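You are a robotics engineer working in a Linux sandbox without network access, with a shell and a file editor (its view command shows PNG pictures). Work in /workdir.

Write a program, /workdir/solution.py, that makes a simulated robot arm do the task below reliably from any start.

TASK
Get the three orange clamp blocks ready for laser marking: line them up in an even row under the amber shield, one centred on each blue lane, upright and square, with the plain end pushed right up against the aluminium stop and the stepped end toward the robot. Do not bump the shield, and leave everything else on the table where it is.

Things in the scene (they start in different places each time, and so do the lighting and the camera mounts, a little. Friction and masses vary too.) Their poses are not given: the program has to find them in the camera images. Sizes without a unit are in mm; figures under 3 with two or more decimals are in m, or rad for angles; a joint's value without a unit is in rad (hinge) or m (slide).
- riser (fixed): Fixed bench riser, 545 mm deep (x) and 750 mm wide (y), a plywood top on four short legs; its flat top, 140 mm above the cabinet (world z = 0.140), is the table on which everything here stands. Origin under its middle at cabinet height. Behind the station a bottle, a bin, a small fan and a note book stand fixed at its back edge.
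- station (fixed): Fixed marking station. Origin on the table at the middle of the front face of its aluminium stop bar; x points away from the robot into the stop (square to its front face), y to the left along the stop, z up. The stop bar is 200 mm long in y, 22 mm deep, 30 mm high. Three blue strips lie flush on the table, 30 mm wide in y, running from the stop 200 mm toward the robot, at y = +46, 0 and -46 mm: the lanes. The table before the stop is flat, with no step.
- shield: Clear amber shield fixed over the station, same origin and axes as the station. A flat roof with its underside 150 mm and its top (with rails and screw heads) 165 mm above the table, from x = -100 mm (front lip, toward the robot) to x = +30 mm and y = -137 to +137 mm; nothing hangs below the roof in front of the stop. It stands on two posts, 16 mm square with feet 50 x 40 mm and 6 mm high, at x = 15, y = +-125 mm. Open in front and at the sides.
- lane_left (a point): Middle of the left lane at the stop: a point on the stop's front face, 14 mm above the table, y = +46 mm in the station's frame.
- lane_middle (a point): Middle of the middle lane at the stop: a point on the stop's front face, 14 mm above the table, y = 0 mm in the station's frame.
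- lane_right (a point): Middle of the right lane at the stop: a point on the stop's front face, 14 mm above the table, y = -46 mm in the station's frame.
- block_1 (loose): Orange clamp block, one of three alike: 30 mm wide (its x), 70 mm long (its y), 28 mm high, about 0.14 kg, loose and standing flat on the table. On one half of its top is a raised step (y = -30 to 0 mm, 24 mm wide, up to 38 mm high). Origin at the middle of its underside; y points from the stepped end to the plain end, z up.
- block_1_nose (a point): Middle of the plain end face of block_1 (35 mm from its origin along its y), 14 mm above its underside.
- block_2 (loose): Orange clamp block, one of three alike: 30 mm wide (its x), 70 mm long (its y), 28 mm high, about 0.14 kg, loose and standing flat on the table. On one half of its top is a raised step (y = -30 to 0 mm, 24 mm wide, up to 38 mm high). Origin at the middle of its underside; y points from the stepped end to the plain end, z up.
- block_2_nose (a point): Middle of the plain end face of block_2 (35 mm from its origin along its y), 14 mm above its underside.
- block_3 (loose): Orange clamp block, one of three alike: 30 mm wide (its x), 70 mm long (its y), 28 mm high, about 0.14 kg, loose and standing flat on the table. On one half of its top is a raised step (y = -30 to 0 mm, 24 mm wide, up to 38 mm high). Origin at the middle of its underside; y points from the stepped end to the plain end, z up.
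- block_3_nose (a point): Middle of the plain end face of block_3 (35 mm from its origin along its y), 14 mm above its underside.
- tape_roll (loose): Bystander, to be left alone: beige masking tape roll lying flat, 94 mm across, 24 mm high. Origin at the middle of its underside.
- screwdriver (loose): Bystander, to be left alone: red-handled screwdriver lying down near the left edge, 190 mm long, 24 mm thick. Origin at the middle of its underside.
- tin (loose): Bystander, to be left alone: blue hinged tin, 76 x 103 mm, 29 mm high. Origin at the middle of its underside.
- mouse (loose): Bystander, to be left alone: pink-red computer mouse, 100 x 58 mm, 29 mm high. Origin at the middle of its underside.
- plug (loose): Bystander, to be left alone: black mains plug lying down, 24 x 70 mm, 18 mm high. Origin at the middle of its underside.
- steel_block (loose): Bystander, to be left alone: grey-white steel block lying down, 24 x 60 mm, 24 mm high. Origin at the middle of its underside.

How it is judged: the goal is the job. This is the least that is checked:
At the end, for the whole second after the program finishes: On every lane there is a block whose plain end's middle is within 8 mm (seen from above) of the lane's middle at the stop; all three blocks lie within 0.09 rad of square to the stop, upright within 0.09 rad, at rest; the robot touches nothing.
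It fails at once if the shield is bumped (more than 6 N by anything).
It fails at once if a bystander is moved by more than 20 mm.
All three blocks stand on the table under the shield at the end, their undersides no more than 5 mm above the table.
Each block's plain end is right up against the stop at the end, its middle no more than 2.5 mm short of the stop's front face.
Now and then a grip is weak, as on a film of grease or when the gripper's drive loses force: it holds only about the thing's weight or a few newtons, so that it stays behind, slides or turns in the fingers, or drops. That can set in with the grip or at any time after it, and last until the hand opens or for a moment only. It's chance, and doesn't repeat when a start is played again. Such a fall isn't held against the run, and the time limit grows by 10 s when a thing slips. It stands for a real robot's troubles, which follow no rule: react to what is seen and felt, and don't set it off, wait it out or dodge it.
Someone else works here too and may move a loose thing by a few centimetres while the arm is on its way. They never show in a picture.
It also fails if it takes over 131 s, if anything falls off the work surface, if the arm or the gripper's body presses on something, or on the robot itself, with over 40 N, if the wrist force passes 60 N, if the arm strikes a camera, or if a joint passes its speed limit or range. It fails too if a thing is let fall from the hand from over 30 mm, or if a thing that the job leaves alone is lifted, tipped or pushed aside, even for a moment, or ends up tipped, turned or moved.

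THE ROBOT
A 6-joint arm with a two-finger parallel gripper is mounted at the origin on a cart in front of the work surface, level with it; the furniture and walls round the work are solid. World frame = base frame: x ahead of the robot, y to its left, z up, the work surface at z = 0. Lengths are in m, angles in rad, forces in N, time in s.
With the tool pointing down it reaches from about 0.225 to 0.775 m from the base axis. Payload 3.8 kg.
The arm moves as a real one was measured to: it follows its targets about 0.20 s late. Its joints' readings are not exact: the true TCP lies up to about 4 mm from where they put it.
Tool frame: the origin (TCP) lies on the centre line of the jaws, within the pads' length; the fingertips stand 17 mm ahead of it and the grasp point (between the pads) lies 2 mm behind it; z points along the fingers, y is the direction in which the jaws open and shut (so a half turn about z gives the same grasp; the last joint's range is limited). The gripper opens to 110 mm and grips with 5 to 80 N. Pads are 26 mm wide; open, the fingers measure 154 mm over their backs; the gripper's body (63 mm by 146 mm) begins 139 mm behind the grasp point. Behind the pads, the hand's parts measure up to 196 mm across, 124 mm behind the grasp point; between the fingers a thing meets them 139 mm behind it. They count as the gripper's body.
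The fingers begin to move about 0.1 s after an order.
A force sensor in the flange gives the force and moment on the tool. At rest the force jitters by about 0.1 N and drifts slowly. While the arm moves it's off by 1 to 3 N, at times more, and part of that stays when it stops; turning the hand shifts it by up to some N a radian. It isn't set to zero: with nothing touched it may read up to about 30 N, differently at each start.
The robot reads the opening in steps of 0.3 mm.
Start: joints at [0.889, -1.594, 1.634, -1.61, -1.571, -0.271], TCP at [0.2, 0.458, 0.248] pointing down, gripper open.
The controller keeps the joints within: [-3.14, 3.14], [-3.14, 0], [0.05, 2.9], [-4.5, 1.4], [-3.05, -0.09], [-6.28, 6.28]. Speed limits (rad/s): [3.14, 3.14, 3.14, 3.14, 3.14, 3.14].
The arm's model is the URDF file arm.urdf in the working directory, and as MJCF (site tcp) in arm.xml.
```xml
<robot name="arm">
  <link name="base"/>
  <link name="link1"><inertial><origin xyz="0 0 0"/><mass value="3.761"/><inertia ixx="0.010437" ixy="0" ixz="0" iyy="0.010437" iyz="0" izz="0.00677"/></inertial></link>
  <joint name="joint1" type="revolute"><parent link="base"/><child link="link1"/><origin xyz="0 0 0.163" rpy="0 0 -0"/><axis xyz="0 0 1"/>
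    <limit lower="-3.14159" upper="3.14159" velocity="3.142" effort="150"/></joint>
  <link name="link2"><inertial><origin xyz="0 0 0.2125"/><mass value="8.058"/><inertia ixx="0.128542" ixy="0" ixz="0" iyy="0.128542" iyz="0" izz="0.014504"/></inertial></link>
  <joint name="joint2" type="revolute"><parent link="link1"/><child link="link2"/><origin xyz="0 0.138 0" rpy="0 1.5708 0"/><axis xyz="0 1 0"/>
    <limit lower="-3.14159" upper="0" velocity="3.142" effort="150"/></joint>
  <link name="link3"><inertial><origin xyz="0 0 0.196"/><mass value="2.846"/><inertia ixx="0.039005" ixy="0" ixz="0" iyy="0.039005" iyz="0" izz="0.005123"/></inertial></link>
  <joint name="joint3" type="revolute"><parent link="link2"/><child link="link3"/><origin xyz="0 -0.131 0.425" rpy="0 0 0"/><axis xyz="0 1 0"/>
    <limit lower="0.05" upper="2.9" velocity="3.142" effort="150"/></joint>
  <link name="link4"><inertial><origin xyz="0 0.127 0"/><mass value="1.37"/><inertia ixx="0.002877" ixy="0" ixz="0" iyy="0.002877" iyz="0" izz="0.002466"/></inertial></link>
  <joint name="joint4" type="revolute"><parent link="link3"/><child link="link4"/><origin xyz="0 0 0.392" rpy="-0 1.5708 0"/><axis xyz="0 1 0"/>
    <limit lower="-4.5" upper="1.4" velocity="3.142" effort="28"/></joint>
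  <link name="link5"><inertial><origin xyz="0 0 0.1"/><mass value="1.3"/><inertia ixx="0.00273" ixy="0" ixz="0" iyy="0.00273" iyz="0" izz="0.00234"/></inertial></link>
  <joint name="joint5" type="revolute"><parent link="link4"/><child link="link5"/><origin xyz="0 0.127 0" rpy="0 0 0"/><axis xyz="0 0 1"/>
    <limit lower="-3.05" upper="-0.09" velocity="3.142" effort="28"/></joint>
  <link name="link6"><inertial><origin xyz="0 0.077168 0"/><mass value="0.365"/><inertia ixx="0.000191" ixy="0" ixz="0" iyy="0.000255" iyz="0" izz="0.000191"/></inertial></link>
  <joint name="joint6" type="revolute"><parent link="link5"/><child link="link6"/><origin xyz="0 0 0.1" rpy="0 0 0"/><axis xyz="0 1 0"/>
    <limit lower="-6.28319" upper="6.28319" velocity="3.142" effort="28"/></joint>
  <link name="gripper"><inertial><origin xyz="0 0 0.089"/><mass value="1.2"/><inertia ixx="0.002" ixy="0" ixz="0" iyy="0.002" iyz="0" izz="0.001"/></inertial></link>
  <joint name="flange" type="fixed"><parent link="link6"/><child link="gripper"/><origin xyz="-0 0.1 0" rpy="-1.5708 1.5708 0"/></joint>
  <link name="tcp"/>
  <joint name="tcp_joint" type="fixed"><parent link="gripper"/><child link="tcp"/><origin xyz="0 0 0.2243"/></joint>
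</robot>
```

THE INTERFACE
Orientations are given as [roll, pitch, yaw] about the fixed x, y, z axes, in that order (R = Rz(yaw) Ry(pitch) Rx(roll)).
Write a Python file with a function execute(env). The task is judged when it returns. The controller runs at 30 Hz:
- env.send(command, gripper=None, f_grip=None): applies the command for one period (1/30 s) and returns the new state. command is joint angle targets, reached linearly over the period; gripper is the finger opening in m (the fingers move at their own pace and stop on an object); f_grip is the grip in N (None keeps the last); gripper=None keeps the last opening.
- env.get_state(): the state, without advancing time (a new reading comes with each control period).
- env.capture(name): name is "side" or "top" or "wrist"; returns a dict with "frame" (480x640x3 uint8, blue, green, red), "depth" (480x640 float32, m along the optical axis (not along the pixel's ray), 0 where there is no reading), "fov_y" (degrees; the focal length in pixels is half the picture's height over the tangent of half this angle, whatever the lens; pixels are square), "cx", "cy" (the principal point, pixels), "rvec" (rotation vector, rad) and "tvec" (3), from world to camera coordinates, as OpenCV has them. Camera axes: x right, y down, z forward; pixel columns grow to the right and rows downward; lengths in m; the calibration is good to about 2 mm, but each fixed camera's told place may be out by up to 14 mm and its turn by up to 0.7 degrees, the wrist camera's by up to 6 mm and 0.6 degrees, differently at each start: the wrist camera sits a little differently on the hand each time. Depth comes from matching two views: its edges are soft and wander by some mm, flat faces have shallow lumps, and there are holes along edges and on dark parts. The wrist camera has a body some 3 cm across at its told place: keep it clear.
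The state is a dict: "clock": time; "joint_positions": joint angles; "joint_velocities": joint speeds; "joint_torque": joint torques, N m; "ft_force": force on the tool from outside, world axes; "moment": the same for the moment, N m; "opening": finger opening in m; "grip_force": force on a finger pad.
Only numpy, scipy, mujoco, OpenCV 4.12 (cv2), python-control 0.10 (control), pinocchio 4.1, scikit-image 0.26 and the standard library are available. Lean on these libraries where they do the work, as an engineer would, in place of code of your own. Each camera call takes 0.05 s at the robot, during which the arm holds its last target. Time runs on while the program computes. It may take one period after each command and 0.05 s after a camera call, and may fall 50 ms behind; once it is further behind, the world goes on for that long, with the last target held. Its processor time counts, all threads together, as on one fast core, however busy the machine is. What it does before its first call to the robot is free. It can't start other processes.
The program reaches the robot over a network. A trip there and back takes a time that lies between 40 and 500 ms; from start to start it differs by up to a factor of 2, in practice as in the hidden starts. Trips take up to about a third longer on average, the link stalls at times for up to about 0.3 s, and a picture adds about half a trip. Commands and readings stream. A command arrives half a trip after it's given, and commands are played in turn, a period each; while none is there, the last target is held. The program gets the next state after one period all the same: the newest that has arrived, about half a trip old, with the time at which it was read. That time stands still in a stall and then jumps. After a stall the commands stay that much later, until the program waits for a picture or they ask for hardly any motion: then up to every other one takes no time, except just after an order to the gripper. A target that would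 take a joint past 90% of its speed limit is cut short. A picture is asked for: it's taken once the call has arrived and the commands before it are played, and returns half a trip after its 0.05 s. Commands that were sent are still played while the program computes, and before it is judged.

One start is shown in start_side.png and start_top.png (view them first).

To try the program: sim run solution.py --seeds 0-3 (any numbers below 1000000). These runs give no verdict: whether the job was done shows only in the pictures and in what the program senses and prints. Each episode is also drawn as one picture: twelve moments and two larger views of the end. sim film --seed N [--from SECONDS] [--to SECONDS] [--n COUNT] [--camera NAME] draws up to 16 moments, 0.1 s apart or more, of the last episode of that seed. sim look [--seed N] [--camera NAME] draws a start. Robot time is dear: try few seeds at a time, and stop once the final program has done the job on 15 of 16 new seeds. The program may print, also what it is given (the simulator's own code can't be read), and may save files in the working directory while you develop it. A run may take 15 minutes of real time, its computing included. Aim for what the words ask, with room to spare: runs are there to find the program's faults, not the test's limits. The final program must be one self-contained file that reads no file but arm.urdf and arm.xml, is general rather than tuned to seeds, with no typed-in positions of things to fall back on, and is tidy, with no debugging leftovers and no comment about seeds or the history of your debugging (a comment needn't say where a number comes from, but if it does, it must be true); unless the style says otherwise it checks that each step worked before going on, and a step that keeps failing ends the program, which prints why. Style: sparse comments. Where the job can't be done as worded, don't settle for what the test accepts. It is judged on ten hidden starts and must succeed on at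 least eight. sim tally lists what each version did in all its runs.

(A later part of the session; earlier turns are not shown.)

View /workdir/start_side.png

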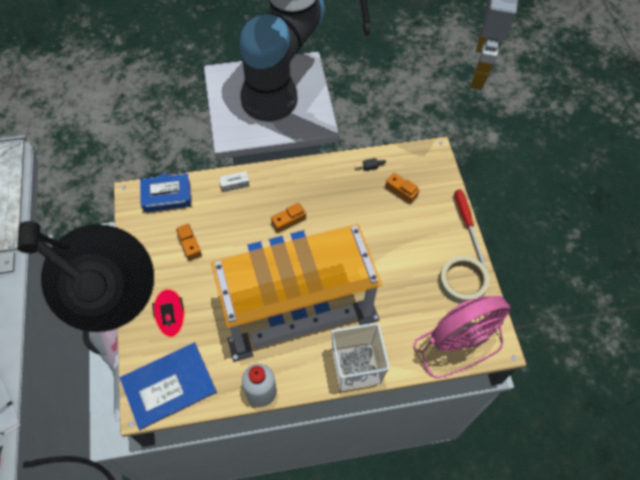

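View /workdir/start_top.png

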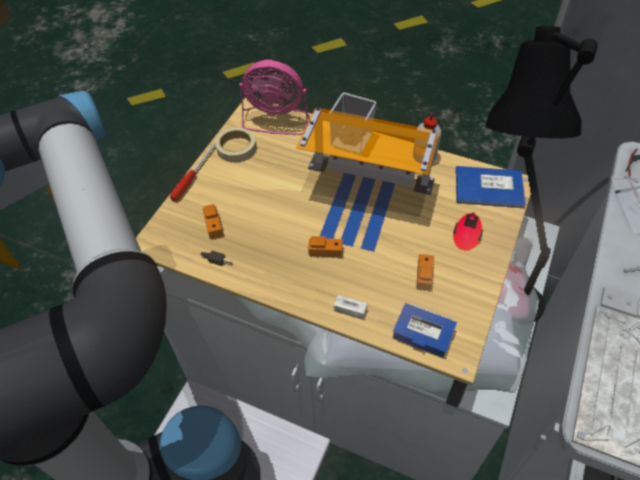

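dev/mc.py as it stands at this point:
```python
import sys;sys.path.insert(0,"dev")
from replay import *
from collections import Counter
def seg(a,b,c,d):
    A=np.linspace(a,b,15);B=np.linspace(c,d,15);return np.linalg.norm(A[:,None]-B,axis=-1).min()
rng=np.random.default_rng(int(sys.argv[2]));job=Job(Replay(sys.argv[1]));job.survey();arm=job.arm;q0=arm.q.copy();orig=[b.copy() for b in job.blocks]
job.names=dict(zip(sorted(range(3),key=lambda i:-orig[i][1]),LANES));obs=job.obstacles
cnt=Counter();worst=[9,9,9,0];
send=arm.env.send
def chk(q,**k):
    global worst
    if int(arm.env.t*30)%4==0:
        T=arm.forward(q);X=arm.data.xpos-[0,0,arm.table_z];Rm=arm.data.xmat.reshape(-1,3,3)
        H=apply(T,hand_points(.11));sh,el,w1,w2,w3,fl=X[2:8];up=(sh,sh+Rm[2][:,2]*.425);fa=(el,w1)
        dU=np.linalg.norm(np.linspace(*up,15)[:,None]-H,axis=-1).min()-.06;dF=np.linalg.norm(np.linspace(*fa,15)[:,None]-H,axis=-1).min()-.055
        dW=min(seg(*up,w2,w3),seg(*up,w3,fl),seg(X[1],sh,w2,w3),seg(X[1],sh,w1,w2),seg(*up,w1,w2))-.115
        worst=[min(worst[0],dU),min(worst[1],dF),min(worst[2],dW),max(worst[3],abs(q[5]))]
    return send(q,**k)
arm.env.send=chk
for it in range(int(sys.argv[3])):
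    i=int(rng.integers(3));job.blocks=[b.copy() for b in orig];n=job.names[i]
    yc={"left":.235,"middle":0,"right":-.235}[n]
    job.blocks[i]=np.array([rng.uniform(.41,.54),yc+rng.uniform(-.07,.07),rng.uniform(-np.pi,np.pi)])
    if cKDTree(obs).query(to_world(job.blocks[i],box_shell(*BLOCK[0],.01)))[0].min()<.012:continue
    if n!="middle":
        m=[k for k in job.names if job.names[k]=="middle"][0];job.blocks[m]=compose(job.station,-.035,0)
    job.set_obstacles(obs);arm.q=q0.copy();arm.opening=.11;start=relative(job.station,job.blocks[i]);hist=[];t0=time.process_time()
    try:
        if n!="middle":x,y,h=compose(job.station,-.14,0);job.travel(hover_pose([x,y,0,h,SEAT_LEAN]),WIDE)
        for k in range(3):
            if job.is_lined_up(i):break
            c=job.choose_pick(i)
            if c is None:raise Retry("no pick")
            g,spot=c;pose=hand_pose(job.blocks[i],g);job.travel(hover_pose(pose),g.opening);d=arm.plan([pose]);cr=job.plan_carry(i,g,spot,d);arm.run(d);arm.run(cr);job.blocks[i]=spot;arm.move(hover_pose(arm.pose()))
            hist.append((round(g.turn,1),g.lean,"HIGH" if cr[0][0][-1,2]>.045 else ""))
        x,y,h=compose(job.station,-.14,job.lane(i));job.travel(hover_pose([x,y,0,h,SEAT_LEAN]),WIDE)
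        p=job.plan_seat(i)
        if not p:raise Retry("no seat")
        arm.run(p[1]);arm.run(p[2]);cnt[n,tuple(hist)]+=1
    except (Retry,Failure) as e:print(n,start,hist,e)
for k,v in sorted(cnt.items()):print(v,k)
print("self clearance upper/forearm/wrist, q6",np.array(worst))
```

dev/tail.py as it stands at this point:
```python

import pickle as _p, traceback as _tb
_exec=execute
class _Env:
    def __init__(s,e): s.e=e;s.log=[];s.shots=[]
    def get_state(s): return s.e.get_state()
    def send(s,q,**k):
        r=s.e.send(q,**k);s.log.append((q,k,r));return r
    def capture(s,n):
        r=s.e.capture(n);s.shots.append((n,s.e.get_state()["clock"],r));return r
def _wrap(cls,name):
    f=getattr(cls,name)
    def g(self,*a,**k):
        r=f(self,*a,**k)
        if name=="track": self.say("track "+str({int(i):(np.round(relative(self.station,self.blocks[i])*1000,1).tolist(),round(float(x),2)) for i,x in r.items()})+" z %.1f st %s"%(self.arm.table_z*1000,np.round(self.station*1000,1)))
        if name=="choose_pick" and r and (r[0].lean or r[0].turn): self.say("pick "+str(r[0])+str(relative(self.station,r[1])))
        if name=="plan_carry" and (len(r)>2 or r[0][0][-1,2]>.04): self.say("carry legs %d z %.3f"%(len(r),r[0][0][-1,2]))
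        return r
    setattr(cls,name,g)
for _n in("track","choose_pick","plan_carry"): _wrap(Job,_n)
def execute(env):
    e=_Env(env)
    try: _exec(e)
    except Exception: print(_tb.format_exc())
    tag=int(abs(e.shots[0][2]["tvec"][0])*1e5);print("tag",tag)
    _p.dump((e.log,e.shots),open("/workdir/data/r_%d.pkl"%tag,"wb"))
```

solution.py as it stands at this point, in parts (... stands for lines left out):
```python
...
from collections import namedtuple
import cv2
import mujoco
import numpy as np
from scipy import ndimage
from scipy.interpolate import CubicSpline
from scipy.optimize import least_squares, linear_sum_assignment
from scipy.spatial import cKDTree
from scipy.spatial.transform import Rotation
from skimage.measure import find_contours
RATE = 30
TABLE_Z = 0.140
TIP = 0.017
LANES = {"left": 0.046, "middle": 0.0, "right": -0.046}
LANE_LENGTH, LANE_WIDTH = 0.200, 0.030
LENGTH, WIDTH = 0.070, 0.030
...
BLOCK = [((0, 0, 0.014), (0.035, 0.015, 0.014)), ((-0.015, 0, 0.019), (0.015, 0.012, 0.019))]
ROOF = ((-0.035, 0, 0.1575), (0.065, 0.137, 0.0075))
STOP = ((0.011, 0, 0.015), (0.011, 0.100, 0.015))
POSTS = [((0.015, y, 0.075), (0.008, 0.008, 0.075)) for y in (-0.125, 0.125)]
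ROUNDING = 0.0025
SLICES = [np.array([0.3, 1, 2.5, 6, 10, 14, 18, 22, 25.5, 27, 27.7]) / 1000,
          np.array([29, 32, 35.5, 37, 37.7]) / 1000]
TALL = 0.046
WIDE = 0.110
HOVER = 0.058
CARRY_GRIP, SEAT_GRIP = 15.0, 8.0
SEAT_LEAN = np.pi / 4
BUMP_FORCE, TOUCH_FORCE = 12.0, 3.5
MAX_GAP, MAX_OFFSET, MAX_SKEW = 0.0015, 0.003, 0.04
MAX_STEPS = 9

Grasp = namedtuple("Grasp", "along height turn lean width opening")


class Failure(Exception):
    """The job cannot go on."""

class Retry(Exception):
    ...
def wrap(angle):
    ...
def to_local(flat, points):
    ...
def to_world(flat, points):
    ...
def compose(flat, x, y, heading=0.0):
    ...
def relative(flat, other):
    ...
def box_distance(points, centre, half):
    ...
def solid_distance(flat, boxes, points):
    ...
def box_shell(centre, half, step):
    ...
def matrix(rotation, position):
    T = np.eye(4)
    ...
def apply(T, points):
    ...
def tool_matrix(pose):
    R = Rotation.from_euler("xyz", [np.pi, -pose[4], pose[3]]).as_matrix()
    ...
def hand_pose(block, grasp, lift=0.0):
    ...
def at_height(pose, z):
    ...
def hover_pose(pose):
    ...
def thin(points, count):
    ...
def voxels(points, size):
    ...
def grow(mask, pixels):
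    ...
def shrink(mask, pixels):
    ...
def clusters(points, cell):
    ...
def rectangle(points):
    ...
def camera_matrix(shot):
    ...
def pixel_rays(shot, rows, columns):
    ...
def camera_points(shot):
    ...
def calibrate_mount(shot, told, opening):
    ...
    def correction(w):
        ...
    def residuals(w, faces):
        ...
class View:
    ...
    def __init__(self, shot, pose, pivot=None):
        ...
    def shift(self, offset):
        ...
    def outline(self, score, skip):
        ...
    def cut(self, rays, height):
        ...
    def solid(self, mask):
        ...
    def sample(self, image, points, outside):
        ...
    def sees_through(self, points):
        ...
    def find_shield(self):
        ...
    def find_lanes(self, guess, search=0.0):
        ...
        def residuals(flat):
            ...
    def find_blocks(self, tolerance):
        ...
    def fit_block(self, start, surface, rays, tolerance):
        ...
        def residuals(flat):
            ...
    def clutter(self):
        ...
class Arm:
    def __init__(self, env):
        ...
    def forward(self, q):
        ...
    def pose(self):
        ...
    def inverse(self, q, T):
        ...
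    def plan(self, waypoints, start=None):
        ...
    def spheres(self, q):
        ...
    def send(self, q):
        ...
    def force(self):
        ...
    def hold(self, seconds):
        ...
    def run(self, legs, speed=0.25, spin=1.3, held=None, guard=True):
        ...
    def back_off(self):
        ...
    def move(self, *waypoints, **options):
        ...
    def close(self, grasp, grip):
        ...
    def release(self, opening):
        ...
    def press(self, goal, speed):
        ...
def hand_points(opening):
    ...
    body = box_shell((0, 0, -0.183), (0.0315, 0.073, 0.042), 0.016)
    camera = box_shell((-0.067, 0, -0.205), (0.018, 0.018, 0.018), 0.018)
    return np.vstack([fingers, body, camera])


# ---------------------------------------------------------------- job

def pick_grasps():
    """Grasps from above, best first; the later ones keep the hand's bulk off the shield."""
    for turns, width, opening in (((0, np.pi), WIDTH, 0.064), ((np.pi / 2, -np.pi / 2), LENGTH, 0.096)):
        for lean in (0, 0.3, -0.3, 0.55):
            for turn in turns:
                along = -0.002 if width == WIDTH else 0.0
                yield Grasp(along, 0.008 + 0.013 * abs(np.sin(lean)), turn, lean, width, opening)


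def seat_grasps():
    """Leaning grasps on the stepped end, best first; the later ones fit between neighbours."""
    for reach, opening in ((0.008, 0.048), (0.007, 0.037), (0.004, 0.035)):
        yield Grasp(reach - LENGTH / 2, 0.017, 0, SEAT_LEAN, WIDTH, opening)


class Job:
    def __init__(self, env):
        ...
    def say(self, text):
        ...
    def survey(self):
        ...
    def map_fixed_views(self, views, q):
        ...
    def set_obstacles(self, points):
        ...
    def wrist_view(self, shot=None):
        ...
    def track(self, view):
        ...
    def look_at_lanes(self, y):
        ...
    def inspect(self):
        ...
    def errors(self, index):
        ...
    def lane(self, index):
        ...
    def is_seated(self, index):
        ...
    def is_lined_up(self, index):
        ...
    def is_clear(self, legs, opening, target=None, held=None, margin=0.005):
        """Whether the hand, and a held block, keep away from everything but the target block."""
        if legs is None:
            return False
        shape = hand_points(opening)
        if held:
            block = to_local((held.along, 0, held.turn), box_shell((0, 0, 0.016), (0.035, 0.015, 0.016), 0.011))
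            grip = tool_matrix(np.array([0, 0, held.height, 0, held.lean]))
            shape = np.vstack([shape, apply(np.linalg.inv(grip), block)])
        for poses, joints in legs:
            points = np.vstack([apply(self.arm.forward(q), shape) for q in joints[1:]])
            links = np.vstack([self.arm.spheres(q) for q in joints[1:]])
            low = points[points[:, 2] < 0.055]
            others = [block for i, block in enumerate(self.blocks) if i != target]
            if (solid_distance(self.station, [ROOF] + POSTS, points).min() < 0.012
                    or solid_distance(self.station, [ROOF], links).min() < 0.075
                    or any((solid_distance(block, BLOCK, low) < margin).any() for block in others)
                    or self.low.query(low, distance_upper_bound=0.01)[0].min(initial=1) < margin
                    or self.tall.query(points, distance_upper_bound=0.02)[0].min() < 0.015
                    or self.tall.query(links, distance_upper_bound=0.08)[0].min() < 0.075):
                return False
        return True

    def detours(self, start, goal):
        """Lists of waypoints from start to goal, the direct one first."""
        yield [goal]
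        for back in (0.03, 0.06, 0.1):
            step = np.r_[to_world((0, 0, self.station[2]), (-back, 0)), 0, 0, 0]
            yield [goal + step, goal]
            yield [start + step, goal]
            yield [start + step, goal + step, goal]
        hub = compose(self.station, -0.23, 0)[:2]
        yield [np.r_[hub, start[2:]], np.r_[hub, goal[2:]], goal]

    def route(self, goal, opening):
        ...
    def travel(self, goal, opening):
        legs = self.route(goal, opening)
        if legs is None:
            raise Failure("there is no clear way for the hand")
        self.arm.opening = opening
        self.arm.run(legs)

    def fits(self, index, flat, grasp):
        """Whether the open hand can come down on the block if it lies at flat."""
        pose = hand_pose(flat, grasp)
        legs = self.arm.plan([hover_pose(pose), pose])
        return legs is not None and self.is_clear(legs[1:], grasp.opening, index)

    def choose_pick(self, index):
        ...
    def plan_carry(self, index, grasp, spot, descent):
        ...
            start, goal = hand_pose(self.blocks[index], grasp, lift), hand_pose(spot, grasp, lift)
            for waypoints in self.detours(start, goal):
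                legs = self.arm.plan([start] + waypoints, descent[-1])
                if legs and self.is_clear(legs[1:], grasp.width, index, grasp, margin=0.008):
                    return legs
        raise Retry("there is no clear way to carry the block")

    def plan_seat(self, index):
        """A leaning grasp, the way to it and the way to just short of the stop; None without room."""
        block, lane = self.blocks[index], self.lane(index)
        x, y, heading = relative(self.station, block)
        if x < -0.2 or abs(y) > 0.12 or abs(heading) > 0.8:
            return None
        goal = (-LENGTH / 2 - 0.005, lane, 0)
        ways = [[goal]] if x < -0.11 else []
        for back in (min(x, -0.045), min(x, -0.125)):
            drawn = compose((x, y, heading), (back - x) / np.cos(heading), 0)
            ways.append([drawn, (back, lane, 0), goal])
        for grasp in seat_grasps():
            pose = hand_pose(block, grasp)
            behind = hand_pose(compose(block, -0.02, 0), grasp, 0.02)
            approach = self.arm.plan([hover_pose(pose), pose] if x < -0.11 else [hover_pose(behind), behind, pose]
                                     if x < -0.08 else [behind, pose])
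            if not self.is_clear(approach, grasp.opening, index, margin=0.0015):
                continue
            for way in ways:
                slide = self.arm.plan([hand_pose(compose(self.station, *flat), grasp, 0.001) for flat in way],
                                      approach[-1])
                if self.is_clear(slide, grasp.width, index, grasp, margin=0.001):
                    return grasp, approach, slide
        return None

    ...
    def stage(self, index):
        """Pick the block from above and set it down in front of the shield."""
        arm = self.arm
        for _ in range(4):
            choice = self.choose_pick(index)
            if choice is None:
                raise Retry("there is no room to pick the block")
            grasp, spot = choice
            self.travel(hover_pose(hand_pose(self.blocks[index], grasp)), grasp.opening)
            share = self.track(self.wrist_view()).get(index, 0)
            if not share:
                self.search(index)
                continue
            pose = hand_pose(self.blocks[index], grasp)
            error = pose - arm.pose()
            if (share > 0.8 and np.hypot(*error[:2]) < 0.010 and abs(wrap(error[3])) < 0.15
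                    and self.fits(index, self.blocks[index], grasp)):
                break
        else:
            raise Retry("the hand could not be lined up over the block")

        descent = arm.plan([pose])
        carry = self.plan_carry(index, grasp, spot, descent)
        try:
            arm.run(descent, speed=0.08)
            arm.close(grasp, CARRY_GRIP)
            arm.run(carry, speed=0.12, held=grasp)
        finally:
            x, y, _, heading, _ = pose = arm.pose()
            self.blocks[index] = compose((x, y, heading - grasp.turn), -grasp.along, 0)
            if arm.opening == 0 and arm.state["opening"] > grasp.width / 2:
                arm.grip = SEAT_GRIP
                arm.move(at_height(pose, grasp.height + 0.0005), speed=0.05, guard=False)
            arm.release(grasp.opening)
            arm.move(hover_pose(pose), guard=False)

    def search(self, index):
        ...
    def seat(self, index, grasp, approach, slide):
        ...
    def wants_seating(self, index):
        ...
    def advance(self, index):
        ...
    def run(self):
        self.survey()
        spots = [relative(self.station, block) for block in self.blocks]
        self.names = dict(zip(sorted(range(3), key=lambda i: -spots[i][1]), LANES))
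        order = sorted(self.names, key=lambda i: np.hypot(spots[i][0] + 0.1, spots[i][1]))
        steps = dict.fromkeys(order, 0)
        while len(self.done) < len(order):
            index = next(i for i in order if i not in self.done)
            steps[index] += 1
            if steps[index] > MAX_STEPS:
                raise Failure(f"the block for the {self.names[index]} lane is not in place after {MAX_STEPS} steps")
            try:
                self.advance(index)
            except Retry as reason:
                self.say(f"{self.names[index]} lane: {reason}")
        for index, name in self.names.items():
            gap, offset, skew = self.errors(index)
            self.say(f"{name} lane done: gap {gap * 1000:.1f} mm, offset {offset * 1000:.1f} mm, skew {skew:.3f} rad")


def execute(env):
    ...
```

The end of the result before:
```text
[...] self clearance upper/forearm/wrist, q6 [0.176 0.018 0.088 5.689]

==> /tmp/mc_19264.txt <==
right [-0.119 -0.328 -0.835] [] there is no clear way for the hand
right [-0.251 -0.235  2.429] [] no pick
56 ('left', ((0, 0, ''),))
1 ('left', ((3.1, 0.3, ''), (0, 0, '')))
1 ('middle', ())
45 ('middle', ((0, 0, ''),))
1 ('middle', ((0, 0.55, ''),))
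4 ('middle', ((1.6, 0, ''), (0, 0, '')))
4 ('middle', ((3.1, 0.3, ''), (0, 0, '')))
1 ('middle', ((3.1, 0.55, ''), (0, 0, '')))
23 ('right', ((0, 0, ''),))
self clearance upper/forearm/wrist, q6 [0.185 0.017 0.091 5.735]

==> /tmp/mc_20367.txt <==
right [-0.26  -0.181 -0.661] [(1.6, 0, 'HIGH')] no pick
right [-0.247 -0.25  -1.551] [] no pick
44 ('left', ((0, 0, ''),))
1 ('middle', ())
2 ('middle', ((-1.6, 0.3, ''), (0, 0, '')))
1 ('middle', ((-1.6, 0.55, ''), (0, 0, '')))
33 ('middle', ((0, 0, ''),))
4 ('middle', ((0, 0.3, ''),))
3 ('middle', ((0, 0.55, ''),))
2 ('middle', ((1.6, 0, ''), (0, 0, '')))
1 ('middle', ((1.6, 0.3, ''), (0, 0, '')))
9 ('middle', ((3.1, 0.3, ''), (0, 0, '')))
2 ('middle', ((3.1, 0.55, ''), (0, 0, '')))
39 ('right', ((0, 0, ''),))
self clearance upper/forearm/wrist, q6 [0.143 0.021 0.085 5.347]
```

```bash
cd /workdir; python - <<'E'
exec(open("dev/ed.py").read())
between("def pick_grasps():","def seat_grasps",'''def pick_grasps():
    """Grasps from above, best first; the later ones fit beside the shield or other things."""
    across, lengthwise = (0, np.pi), (np.pi / 2, -np.pi / 2)
    for turns, width, opening, along in (
            (across, WIDTH, 0.064, -0.002), (across, WIDTH, 0.044, -0.002), (lengthwise, LENGTH, 0.090, 0),
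            (across, WIDTH, 0.044, -0.022), (across, WIDTH, 0.044, 0.022)):
        for lean in (0, 0.3, -0.3, 0.55):
            for turn in turns:
                yield Grasp(along, 0.008 + 0.013 * abs(np.sin(lean)), turn, lean, width, opening)


''')
rep('''        hub = compose(self.station, -0.23, 0)[:2]
        yield [np.r_[hub, start[2:]], np.r_[hub, goal[2:]], goal]
''','''        hub, leave, enter = (compose(self.station, -0.24, y)[:2]
                             for y in (0, *to_local(self.station, [start[:2], goal[:2]])[:, 1]))
        turn = [np.r_[hub, start[2:]], np.r_[hub, goal[2:]]]
        yield [*turn, goal]
        yield [np.r_[leave, start[2:]], *turn, np.r_[enter, goal[2:]], goal]
''')
between("    def fits(self","    def plan_seat",'''    def plan_descent(self, index, flat, grasp):
        """The open hand's way down onto the block if it lies at flat; None without room."""
        pose = hand_pose(flat, grasp)
        legs = self.arm.plan([hover_pose(pose), pose])
        return legs[1:] if legs and self.is_clear(legs[1:], grasp.opening, index) else None

    def plan_carry(self, index, grasp, descent):
        """The way to the block's lane, or else to open table; low, so a slip has no height to fall."""
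        block, lane = self.blocks[index], self.lane(index)
        x, y, heading = relative(self.station, block)
        spots = [(back, lane, 0) for back in (-0.152, -0.168, -0.184, -0.215) if back < x or abs(y - lane) > 0.02
                 or abs(heading) > 0.2 or back > -0.2]
        spots += [(back, y, heading) for back in (-0.21, -0.24) if back < x - 0.02]
        spots = [compose(self.station, *spot) for spot in spots]
        spots = [spot for spot in spots if self.plan_descent(index, spot, grasp) and all(
            np.linalg.norm(spot[:2] - other[:2]) > 0.06 for i, other in enumerate(self.blocks) if i != index)]
        for lift in (0.010, 0.050):
            for spot in spots[:2]:
                start, goal = hand_pose(block, grasp, lift), hand_pose(spot, grasp, lift)
                for waypoints in self.detours(start, goal):
                    legs = self.arm.plan([start] + waypoints, descent[-1])
                    if legs and self.is_clear(legs[1:], grasp.width, index, grasp, margin=0.006):
                        return legs
        return None

    def choose_pick(self, index):
        """The best grasp from above that can be reached and carried out, or None."""
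        for grasp in pick_grasps():
            descent = self.plan_descent(index, self.blocks[index], grasp)
            if descent and self.route(descent[0][0][0], grasp.opening) and self.plan_carry(index, grasp, descent):
                return grasp
        return None

''')
rep('''(-0.152, -0.168, -0.184, -0.215) if back < x or abs(y - lane) > 0.02
                 or abs(heading) > 0.2 or back > -0.2]''','''(-0.152, -0.168, -0.184, -0.215)]''')
between("        for _ in range(4):\n            choice","        try:\n            arm.run(descent",'''        for _ in range(4):
            grasp = self.choose_pick(index)
            if grasp is None:
                raise Retry("there is no room to pick the block")
            self.travel(hover_pose(hand_pose(self.blocks[index], grasp)), max(grasp.opening, 0.05))
            share = self.track(self.wrist_view()).get(index, 0)
            if not share:
                self.search(index)
                continue
            pose = hand_pose(self.blocks[index], grasp)
            error = pose - arm.pose()
            shift = np.hypot(*error[:2]) + 0.04 * abs(wrap(error[3]))
            if share > 0.7 and shift < 0.6 * (grasp.opening - grasp.width) / 2:
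                descent = arm.plan([pose])
                carry = self.is_clear(descent, grasp.opening, index) and self.plan_carry(index, grasp, descent)
                if carry:
                    break
        else:
            raise Retry("the hand could not be lined up over the block")

''')
rep("self.travel(hover_pose(hand_pose(self.blocks[index], grasp)), max(grasp.opening, 0.05))","self.travel(hover_pose(hand_pose(self.blocks[index], grasp)), grasp.opening)")
rep("[ROOF] + POSTS, points).min() < 0.012","[ROOF] + POSTS, points).min() < 0.015")
rep('''            try:
                self.advance(index)''','''            if self.arm.state["clock"] > LAST_STEP_TIME:
                raise Failure("there is no time for another step")
            try:
                self.advance(index)''')
rep("MAX_STEPS = 9","MAX_STEPS = 9\nLAST_STEP_TIME = 120.0")
save()
t=open("dev/mc.py").read()
t=t.replace("g,spot=c;","g=c;").replace("job.plan_carry(i,g,spot,d)","job.plan_carry(i,g,d)").replace("job.blocks[i]=spot;","x,y,_,h,_=arm.pose();job.blocks[i]=compose((x,y,h-g.turn),-g.along,0);")
t=t.replace("(round(g.turn,1),g.lean,","(round(g.turn,1),g.lean,g.opening,g.along,").replace("        worst=[","        if dF<worst[1]:global wq;wq=(q.copy(),arm.pose(),hand_points(.11)[np.linalg.norm(np.linspace(*fa,15)[:,None]-H,axis=-1).min(0).argmin()])\n        worst=[")
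t=t.replace("cnt[n,tuple(hist)]+=1","cnt[n,tuple(hist)]+=1;dt=time.process_time()-t0;dt>1.5 and print('slow',dt)")+"print(wq)\n"
open("dev/mc.py","w").write(t)
t=open("dev/tail.py").read()
t=t.replace('r and (r[0].lean or r[0].turn): self.say("pick "+str(r[0])+str(relative(self.station,r[1])))','r and (r.lean or r.turn or r.opening!=.064): self.say("pick "+str(r))').replace('name=="plan_carry" and (len(r)>2 or','name=="plan_carry" and r and (len(r)>3 or')
open("dev/tail.py","w").write(t)
E
export OMP_NUM_THREADS=1 OPENBLAS_NUM_THREADS=1; for t in 19264 20367 17725 18775; do python dev/mc.py $t $t 150 > /tmp/mc_$t.txt 2>&1 & done; wait; tail -n 50 /tmp/mc_*.txt
```

```text
==> /tmp/mc_17725.txt <==
49 ('left', ((0, 0, 0.064, -0.002, ''),))
5 ('left', ((0, 0.3, 0.064, -0.002, ''),))
1 ('left', ((0, 0.55, 0.064, -0.002, ''),))
3 ('left', ((3.1, 0.3, 0.064, -0.002, ''), (0, 0, 0.064, -0.002, '')))
2 ('left', ((3.1, 0.55, 0.064, -0.002, ''), (0, 0, 0.064, -0.002, '')))
1 ('middle', ())
33 ('middle', ((0, 0, 0.064, -0.002, ''),))
1 ('middle', ((0, 0.3, 0.064, -0.002, ''),))
2 ('middle', ((1.6, 0, 0.09, 0, ''), (0, 0, 0.064, -0.002, '')))
4 ('middle', ((3.1, 0.3, 0.064, -0.002, ''), (0, 0, 0.064, -0.002, '')))
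2 ('middle', ((3.1, 0.55, 0.064, -0.002, ''), (0, 0, 0.064, -0.002, '')))
1 ('right', ((0, 0, 0.044, -0.002, ''),))
35 ('right', ((0, 0, 0.064, -0.002, ''),))
1 ('right', ((0, 0.3, 0.044, -0.002, ''),))
self clearance upper/forearm/wrist, q6 [0.16  0.014 0.095 5.689]
(array([ 0.312, -1.554,  1.912, -2.17 , -2.195, -1.97 ]), array([ 0.532,  0.103,  0.066, -0.938,  0.663]), array([ 0.032,  0.073, -0.225]))

==> /tmp/mc_18775.txt <==
39 ('left', ((0, 0, 0.064, -0.002, ''),))
1 ('left', ((0, 0.3, 0.064, -0.002, ''),))
1 ('middle', ())
3 ('middle', ((-1.6, 0.3, 0.09, 0, ''), (0, 0, 0.064, -0.002, '')))
40 ('middle', ((0, 0, 0.064, -0.002, ''),))
7 ('middle', ((0, 0.3, 0.064, -0.002, ''),))
1 ('middle', ((0, 0.55, 0.044, -0.002, ''),))
1 ('middle', ((0, 0.55, 0.064, -0.002, ''),))
2 ('middle', ((1.6, 0, 0.09, 0, ''), (0, 0, 0.064, -0.002, '')))
2 ('middle', ((1.6, 0.3, 0.09, 0, ''), (0, 0, 0.064, -0.002, '')))
2 ('middle', ((3.1, 0.3, 0.064, -0.002, ''), (0, 0, 0.064, -0.002, '')))
2 ('middle', ((3.1, 0.55, 0.064, -0.002, ''), (0, 0, 0.064, -0.002, '')))
33 ('right', ((0, 0, 0.064, -0.002, ''),))
4 ('right', ((0, 0.3, 0.064, -0.002, ''),))
1 ('right', ((3.1, 0.3, 0.064, -0.002, ''), (0, 0, 0.064, -0.002, '')))
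self clearance upper/forearm/wrist, q6 [0.176 0.018 0.088 5.95 ]
(array([ 0.231, -1.618,  1.936, -2.075, -2.157, -1.897]), array([ 0.502,  0.062,  0.065, -1.069,  0.612]), array([ 0.032,  0.073, -0.225]))

==> /tmp/mc_19264.txt <==
55 ('left', ((0, 0, 0.064, -0.002, ''),))
1 ('left', ((0, 0.3, 0.064, -0.002, ''),))
1 ('left', ((3.1, 0.3, 0.064, -0.002, ''), (0, 0, 0.064, -0.002, '')))
1 ('middle', ())
1 ('middle', ((-1.6, 0.3, 0.09, 0, ''), (0, 0, 0.064, -0.002, '')))
44 ('middle', ((0, 0, 0.064, -0.002, ''),))
1 ('middle', ((0, 0.55, 0.044, -0.002, ''),))
3 ('middle', ((1.6, 0, 0.09, 0, ''), (0, 0, 0.064, -0.002, '')))
5 ('middle', ((3.1, 0.3, 0.064, -0.002, ''), (0, 0, 0.064, -0.002, '')))
1 ('middle', ((3.1, 0.55, 0.044, -0.002, ''), (0, 0, 0.064, -0.002, '')))
1 ('right', ((0, 0, 0.044, -0.002, ''),))
22 ('right', ((0, 0, 0.064, -0.002, ''),))
1 ('right', ((0, 0.3, 0.064, -0.002, ''),))
1 ('right', ((3.1, 0.55, 0.064, -0.002, ''), (0, 0, 0.064, -0.002, '')))
self clearance upper/forearm/wrist, q6 [0.184 0.018 0.09  5.735]
(array([ 0.26 , -1.613,  1.965, -2.202, -2.15 , -2.053]), array([ 0.521,  0.084,  0.065, -0.913,  0.635]), array([ 0.032,  0.073, -0.225]))

==> /tmp/mc_20367.txt <==
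44 ('left', ((0, 0, 0.064, -0.002, ''),))
1 ('middle', ())
2 ('middle', ((-1.6, 0.3, 0.09, 0, ''), (0, 0, 0.064, -0.002, '')))
1 ('middle', ((-1.6, 0.55, 0.09, 0, ''), (0, 0, 0.064, -0.002, '')))
32 ('middle', ((0, 0, 0.064, -0.002, ''),))
5 ('middle', ((0, 0.3, 0.064, -0.002, ''),))
1 ('middle', ((0, 0.55, 0.044, -0.002, ''),))
2 ('middle', ((0, 0.55, 0.064, -0.002, ''),))
2 ('middle', ((1.6, 0, 0.09, 0, ''), (0, 0, 0.064, -0.002, '')))
1 ('middle', ((1.6, 0.3, 0.09, 0, ''), (0, 0, 0.064, -0.002, '')))
8 ('middle', ((3.1, 0.3, 0.064, -0.002, ''), (0, 0, 0.064, -0.002, '')))
2 ('middle', ((3.1, 0.55, 0.044, -0.002, ''), (0, 0, 0.064, -0.002, '')))
1 ('middle', ((3.1, 0.55, 0.064, -0.002, ''), (0, 0, 0.064, -0.002, '')))
1 ('right', ((0, 0, 0.044, -0.002, ''),))
39 ('right', ((0, 0, 0.064, -0.002, ''),))
1 ('right', ((3.1, 0.3, 0.044, -0.002, ''), (0, 0, 0.064, -0.002, '')))
self clearance upper/forearm/wrist, q6 [0.143 0.019 0.085 5.347]
(array([-0.076, -1.64 ,  1.937, -2.014, -2.153, -1.834]), array([ 0.481, -0.09 ,  0.065, -1.427,  0.599]), array([ 0.032,  0.073, -0.225]))
```

```bash
cd /workdir; cat > dev/faultA.py <<'E'

_run=Arm.run;_cnt={"carry":0,"slide":0};_F={"from":1e9,"to":0,"o":0}
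def _r(self,legs,speed=.25,**k):
    if k.get("held"):
        kind="slide" if k["held"].lean==SEAT_LEAN else "carry";_cnt[kind]+=1;n=len(self.env.log)
        if kind=="carry" and _cnt[kind]==2:_F.update({"from":n+35,"to":n+65,"o":.1});print("inject carry drop")
        if kind=="slide" and _cnt[kind]==3:_F.update({"from":n+12,"to":n+200,"o":.034});print("inject slide loss")
    return _run(self,legs,speed,**k)
Arm.run=_r
_send=_Env.send
def _s(s,q,**k):
    if k["gripper"]!=0:_F["to"]=0
    if _F["from"]<len(s.log)<_F["to"]:k["gripper"]=_F["o"]
    return _send(s,q,**k)
_Env.send=_s
E
cat > dev/faultB.py <<'E'

_sv=Job.survey
def _survey(self):
    _sv(self);arm=self.arm
    i=min(range(3),key=lambda i:abs(relative(self.station,self.blocks[i])[1]))
    g=Grasp(0,.008,np.pi/2,0,LENGTH,.09)
    self.travel(hover_pose(hand_pose(self.blocks[i],g)),.09);self.track(self.wrist_view())
    arm.move(hand_pose(self.blocks[i],g),speed=.08);arm.close(g,15);arm.move(hand_pose(self.blocks[i],g,.01))
    a=compose(self.station,-.25,0,-np.pi/2);b=compose(self.station,-.155,0,-np.pi/2)
    arm.move(hand_pose(a,g,.01),hand_pose(b,g,.01),hand_pose(b,g,.0005),speed=.12);arm.release(.09);arm.move(hover_pose(arm.pose()));self.blocks[i]=b
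    self.say("left crosswise")
Job.survey=_survey
_jr=Job.run
def _run(self):
    _jr(self)
    i=[k for k in self.names if self.names[k]=="middle"][0]
    LANES["middle"]=0;Job.lane=lambda s,k:LANES[s.names[k]]+(.0035 if k==i else 0)
    self.done.discard(i);self.say("inject offset");self.advance(i)
    Job.lane=lambda s,k:LANES[s.names[k]];self.done.discard(i);self.say("correct");self.advance(i);print(self.done)
Job.run=_run
E
cat solution.py dev/tail.py dev/faultA.py > dev/fa.py; cat solution.py dev/tail.py dev/faultB.py > dev/fb.py; sim run dev/fa.py --seeds 4; sim run dev/fb.py --seeds 5
```

```text
seed 4: ran (77.18 s, 1.72 s of it while the program computed)
  peaks (forces smoothed over 0.04 s; joint_speed as a share of its limit): {'wrist_N': 17.6, 'joint_speed': 0.65}
  printed:
       3.8 s  track {1: ([-228.4, -30.0, -656.9], 1.0), 2: ([-259.5, 195.0, -1921.3], 0.73)} z 139.9 st [ 698.3    9.8 -163.4]
       5.6 s  track {1: ([-227.7, -29.1, -658.0], 1.0)} z 139.9 st [ 698.3    9.8 -163.4]
      12.3 s  track {1: ([-151.7, 0.5, 8.0], 1.0)} z 140.2 st [ 700.     9.  -164.4]
      20.0 s  track {1: ([-35.0, 0.1, -12.0], 1.0)} z 140.3 st [ 700.1    9.  -164.3]
      23.1 s  track {2: ([-257.6, 191.6, -1876.2], 1.0)} z 140.0 st [ 700.1    9.  -164.3]
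    inject carry drop
      30.4 s  track {2: ([-212.3, 122.8, -1002.4], 1.0), 1: ([-34.6, -0.1, -14.5], 1.0)} z 140.4 st [ 700.2    9.  -164.8]
      30.4 s  left lane: the block cannot be slid in from where it is
      32.6 s  track {2: ([-212.9, 124.5, -988.7], 1.0)} z 140.1 st [ 700.2    9.  -164.8]
      39.6 s  track {2: ([-150.2, 46.3, 3.3], 1.0), 1: ([-35.2, 0.3, -7.0], 1.0)} z 140.2 st [ 700.2    9.  -165.3]
      47.6 s  track {2: ([-35.0, 46.9, 6.5], 1.0), 1: ([-34.7, 0.1, -10.3], 1.0)} z 140.3 st [ 700.1    9.  -164.6]
      49.8 s  track {0: ([-182.5, -274.3, 24.2], 1.0)} z 140.0 st [ 700.1    9.  -164.6]
      57.4 s  track {0: ([-149.9, -45.7, 1.8], 1.0), 1: ([-34.9, 1.3, 3.8], 1.0)} z 140.2 st [ 699.8    8.8 -165.5]
    inject slide loss
      63.7 s  the stop was not felt
      66.1 s  track {0: ([-132.9, -46.0, -8.4], 1.0), 2: ([-35.3, 47.2, 11.7], 1.0), 1: ([-35.0, 0.2, -15.3], 1.0)} z 140.3 st [ 700.     8.7 -166. ]
      67.5 s  track {0: ([-133.2, -45.6, 0.7], 1.0), 1: ([-34.8, 1.2, 5.3], 1.0)} z 140.2 st [ 699.9    8.7 -165.7]
      75.2 s  track {2: ([-34.8, 47.2, 9.8], 1.0), 0: ([-34.7, -46.1, -8.5], 1.0), 1: ([-34.9, 0.8, 15.5], 1.0)} z 140.3 st [ 700.1    8.9 -164.9]
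      75.2 s  left lane done: gap -0.2 mm, offset 1.5 mm, skew 0.010 rad
      75.2 s  middle lane done: gap -0.1 mm, offset 1.4 mm, skew 0.015 rad
      75.2 s  right lane done: gap -0.3 mm, offset -0.4 mm, skew -0.008 rad
    tag 19264
seed 4 drawn, picture: /workdir/pics/film_9_4.png
1 run
seed 5: ran (83.5 s, 2.56 s of it while the program computed)
  peaks (forces smoothed over 0.04 s; joint_speed as a share of its limit): {'wrist_N': 18.55, 'joint_speed': 0.65}
  printed:
       4.1 s  track {2: ([-264.2, 3.7, -2766.1], 1.0), 1: ([-277.9, 182.4, -1583.4], 0.76)} z 141.0 st [694.9  34.6 -82.7]
       6.0 s  track {2: ([-263.0, 5.0, -2771.8], 1.0)} z 140.6 st [694.9  34.6 -82.7]
      12.2 s  left crosswise
      12.2 s  pick Grasp(along=0, height=np.float64(0.008), turn=1.5707963267948966, lean=0, width=0.07, opening=0.09)
      12.2 s  pick Grasp(along=0, height=np.float64(0.008), turn=1.5707963267948966, lean=0, width=0.07, opening=0.09)
      12.8 s  track {2: ([-155.1, 0.8, -1578.6], 1.0)} z 141.1 st [694.9  34.6 -82.7]
      19.9 s  track {2: ([-216.0, 2.0, -2.8], 1.0)} z 140.7 st [694.9  34.6 -82.7]
      26.7 s  track {2: ([-152.6, 0.5, 4.7], 1.0)} z 141.1 st [696.4  34.3 -82.8]
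      34.6 s  track {2: ([-35.4, 0.4, -4.3], 1.0)} z 141.1 st [696.6  34.4 -82.2]
      37.2 s  track {1: ([-277.5, 184.1, -1585.6], 1.0)} z 140.7 st [696.6  34.4 -82.2]
      44.9 s  track {1: ([-151.1, 45.9, 2.9], 1.0), 2: ([-35.3, 0.1, -7.3], 1.0)} z 141.1 st [696.7  34.6 -83.2]
      51.1 s  the stop was not felt
      53.6 s  track {1: ([-35.5, 46.9, 8.2], 1.0), 2: ([-35.8, 0.5, 2.7], 1.0)} z 141.2 st [696.6  34.4 -81.9]
      59.9 s  track {0: ([-197.2, -274.7, 2251.3], 1.0)} z 140.8 st [696.6  34.4 -81.9]
      61.0 s  track {0: ([-196.9, -275.1, 2250.1], 1.0)} z 140.9 st [696.6  34.4 -81.9]
      69.5 s  track {0: ([-150.5, -45.3, -4.2], 1.0), 2: ([-35.5, 1.2, 6.8], 1.0)} z 141.0 st [696.4  33.9 -82.8]
      77.7 s  track {1: ([-35.6, 47.0, 9.5], 1.0), 0: ([-35.5, -46.1, -7.1], 1.0), 2: ([-35.4, 0.7, 9.4], 1.0)} z 141.2 st [696.7  34.4 -82.3]
      77.7 s  left lane done: gap 0.6 mm, offset 1.4 mm, skew 0.009 rad
      77.7 s  middle lane done: gap 0.4 mm, offset 1.0 mm, skew 0.009 rad
      77.7 s  right lane done: gap 0.5 mm, offset -0.3 mm, skew -0.007 rad
      77.7 s  inject offset
      78.6 s  track {0: ([-35.3, -46.1, -8.8], 1.0), 1: ([-35.8, 47.0, 9.7], 1.0), 2: ([-35.4, 0.7, 4.9], 1.0)} z 141.2 st [696.7  34.4 -82.4]
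      79.6 s  track {1: ([-35.4, 47.1, 10.1], 1.0), 0: ([-35.5, -46.1, -7.8], 1.0), 2: ([-35.9, 0.4, -2.5], 1.0)} z 141.2 st [696.7  34.3 -82.2]
      79.6 s  correct
      80.5 s  track {1: ([-35.6, 47.0, 8.6], 1.0), 0: ([-35.5, -46.0, -9.2], 1.0), 2: ([-35.6, 0.4, -3.8], 1.0)} z 141.2 st [696.7  34.3 -82.2]
      81.5 s  track {0: ([-35.4, -46.1, -8.1], 1.0), 1: ([-35.4, 47.0, 6.0], 1.0), 2: ([-35.2, 0.3, -6.6], 1.0)} z 141.2 st [696.7  34.4 -82.2]
    {np.int64(0), np.int64(1), np.int64(2)}
    tag 19067
seed 5 drawn, picture: /workdir/pics/film_10_5.png
1 run
```

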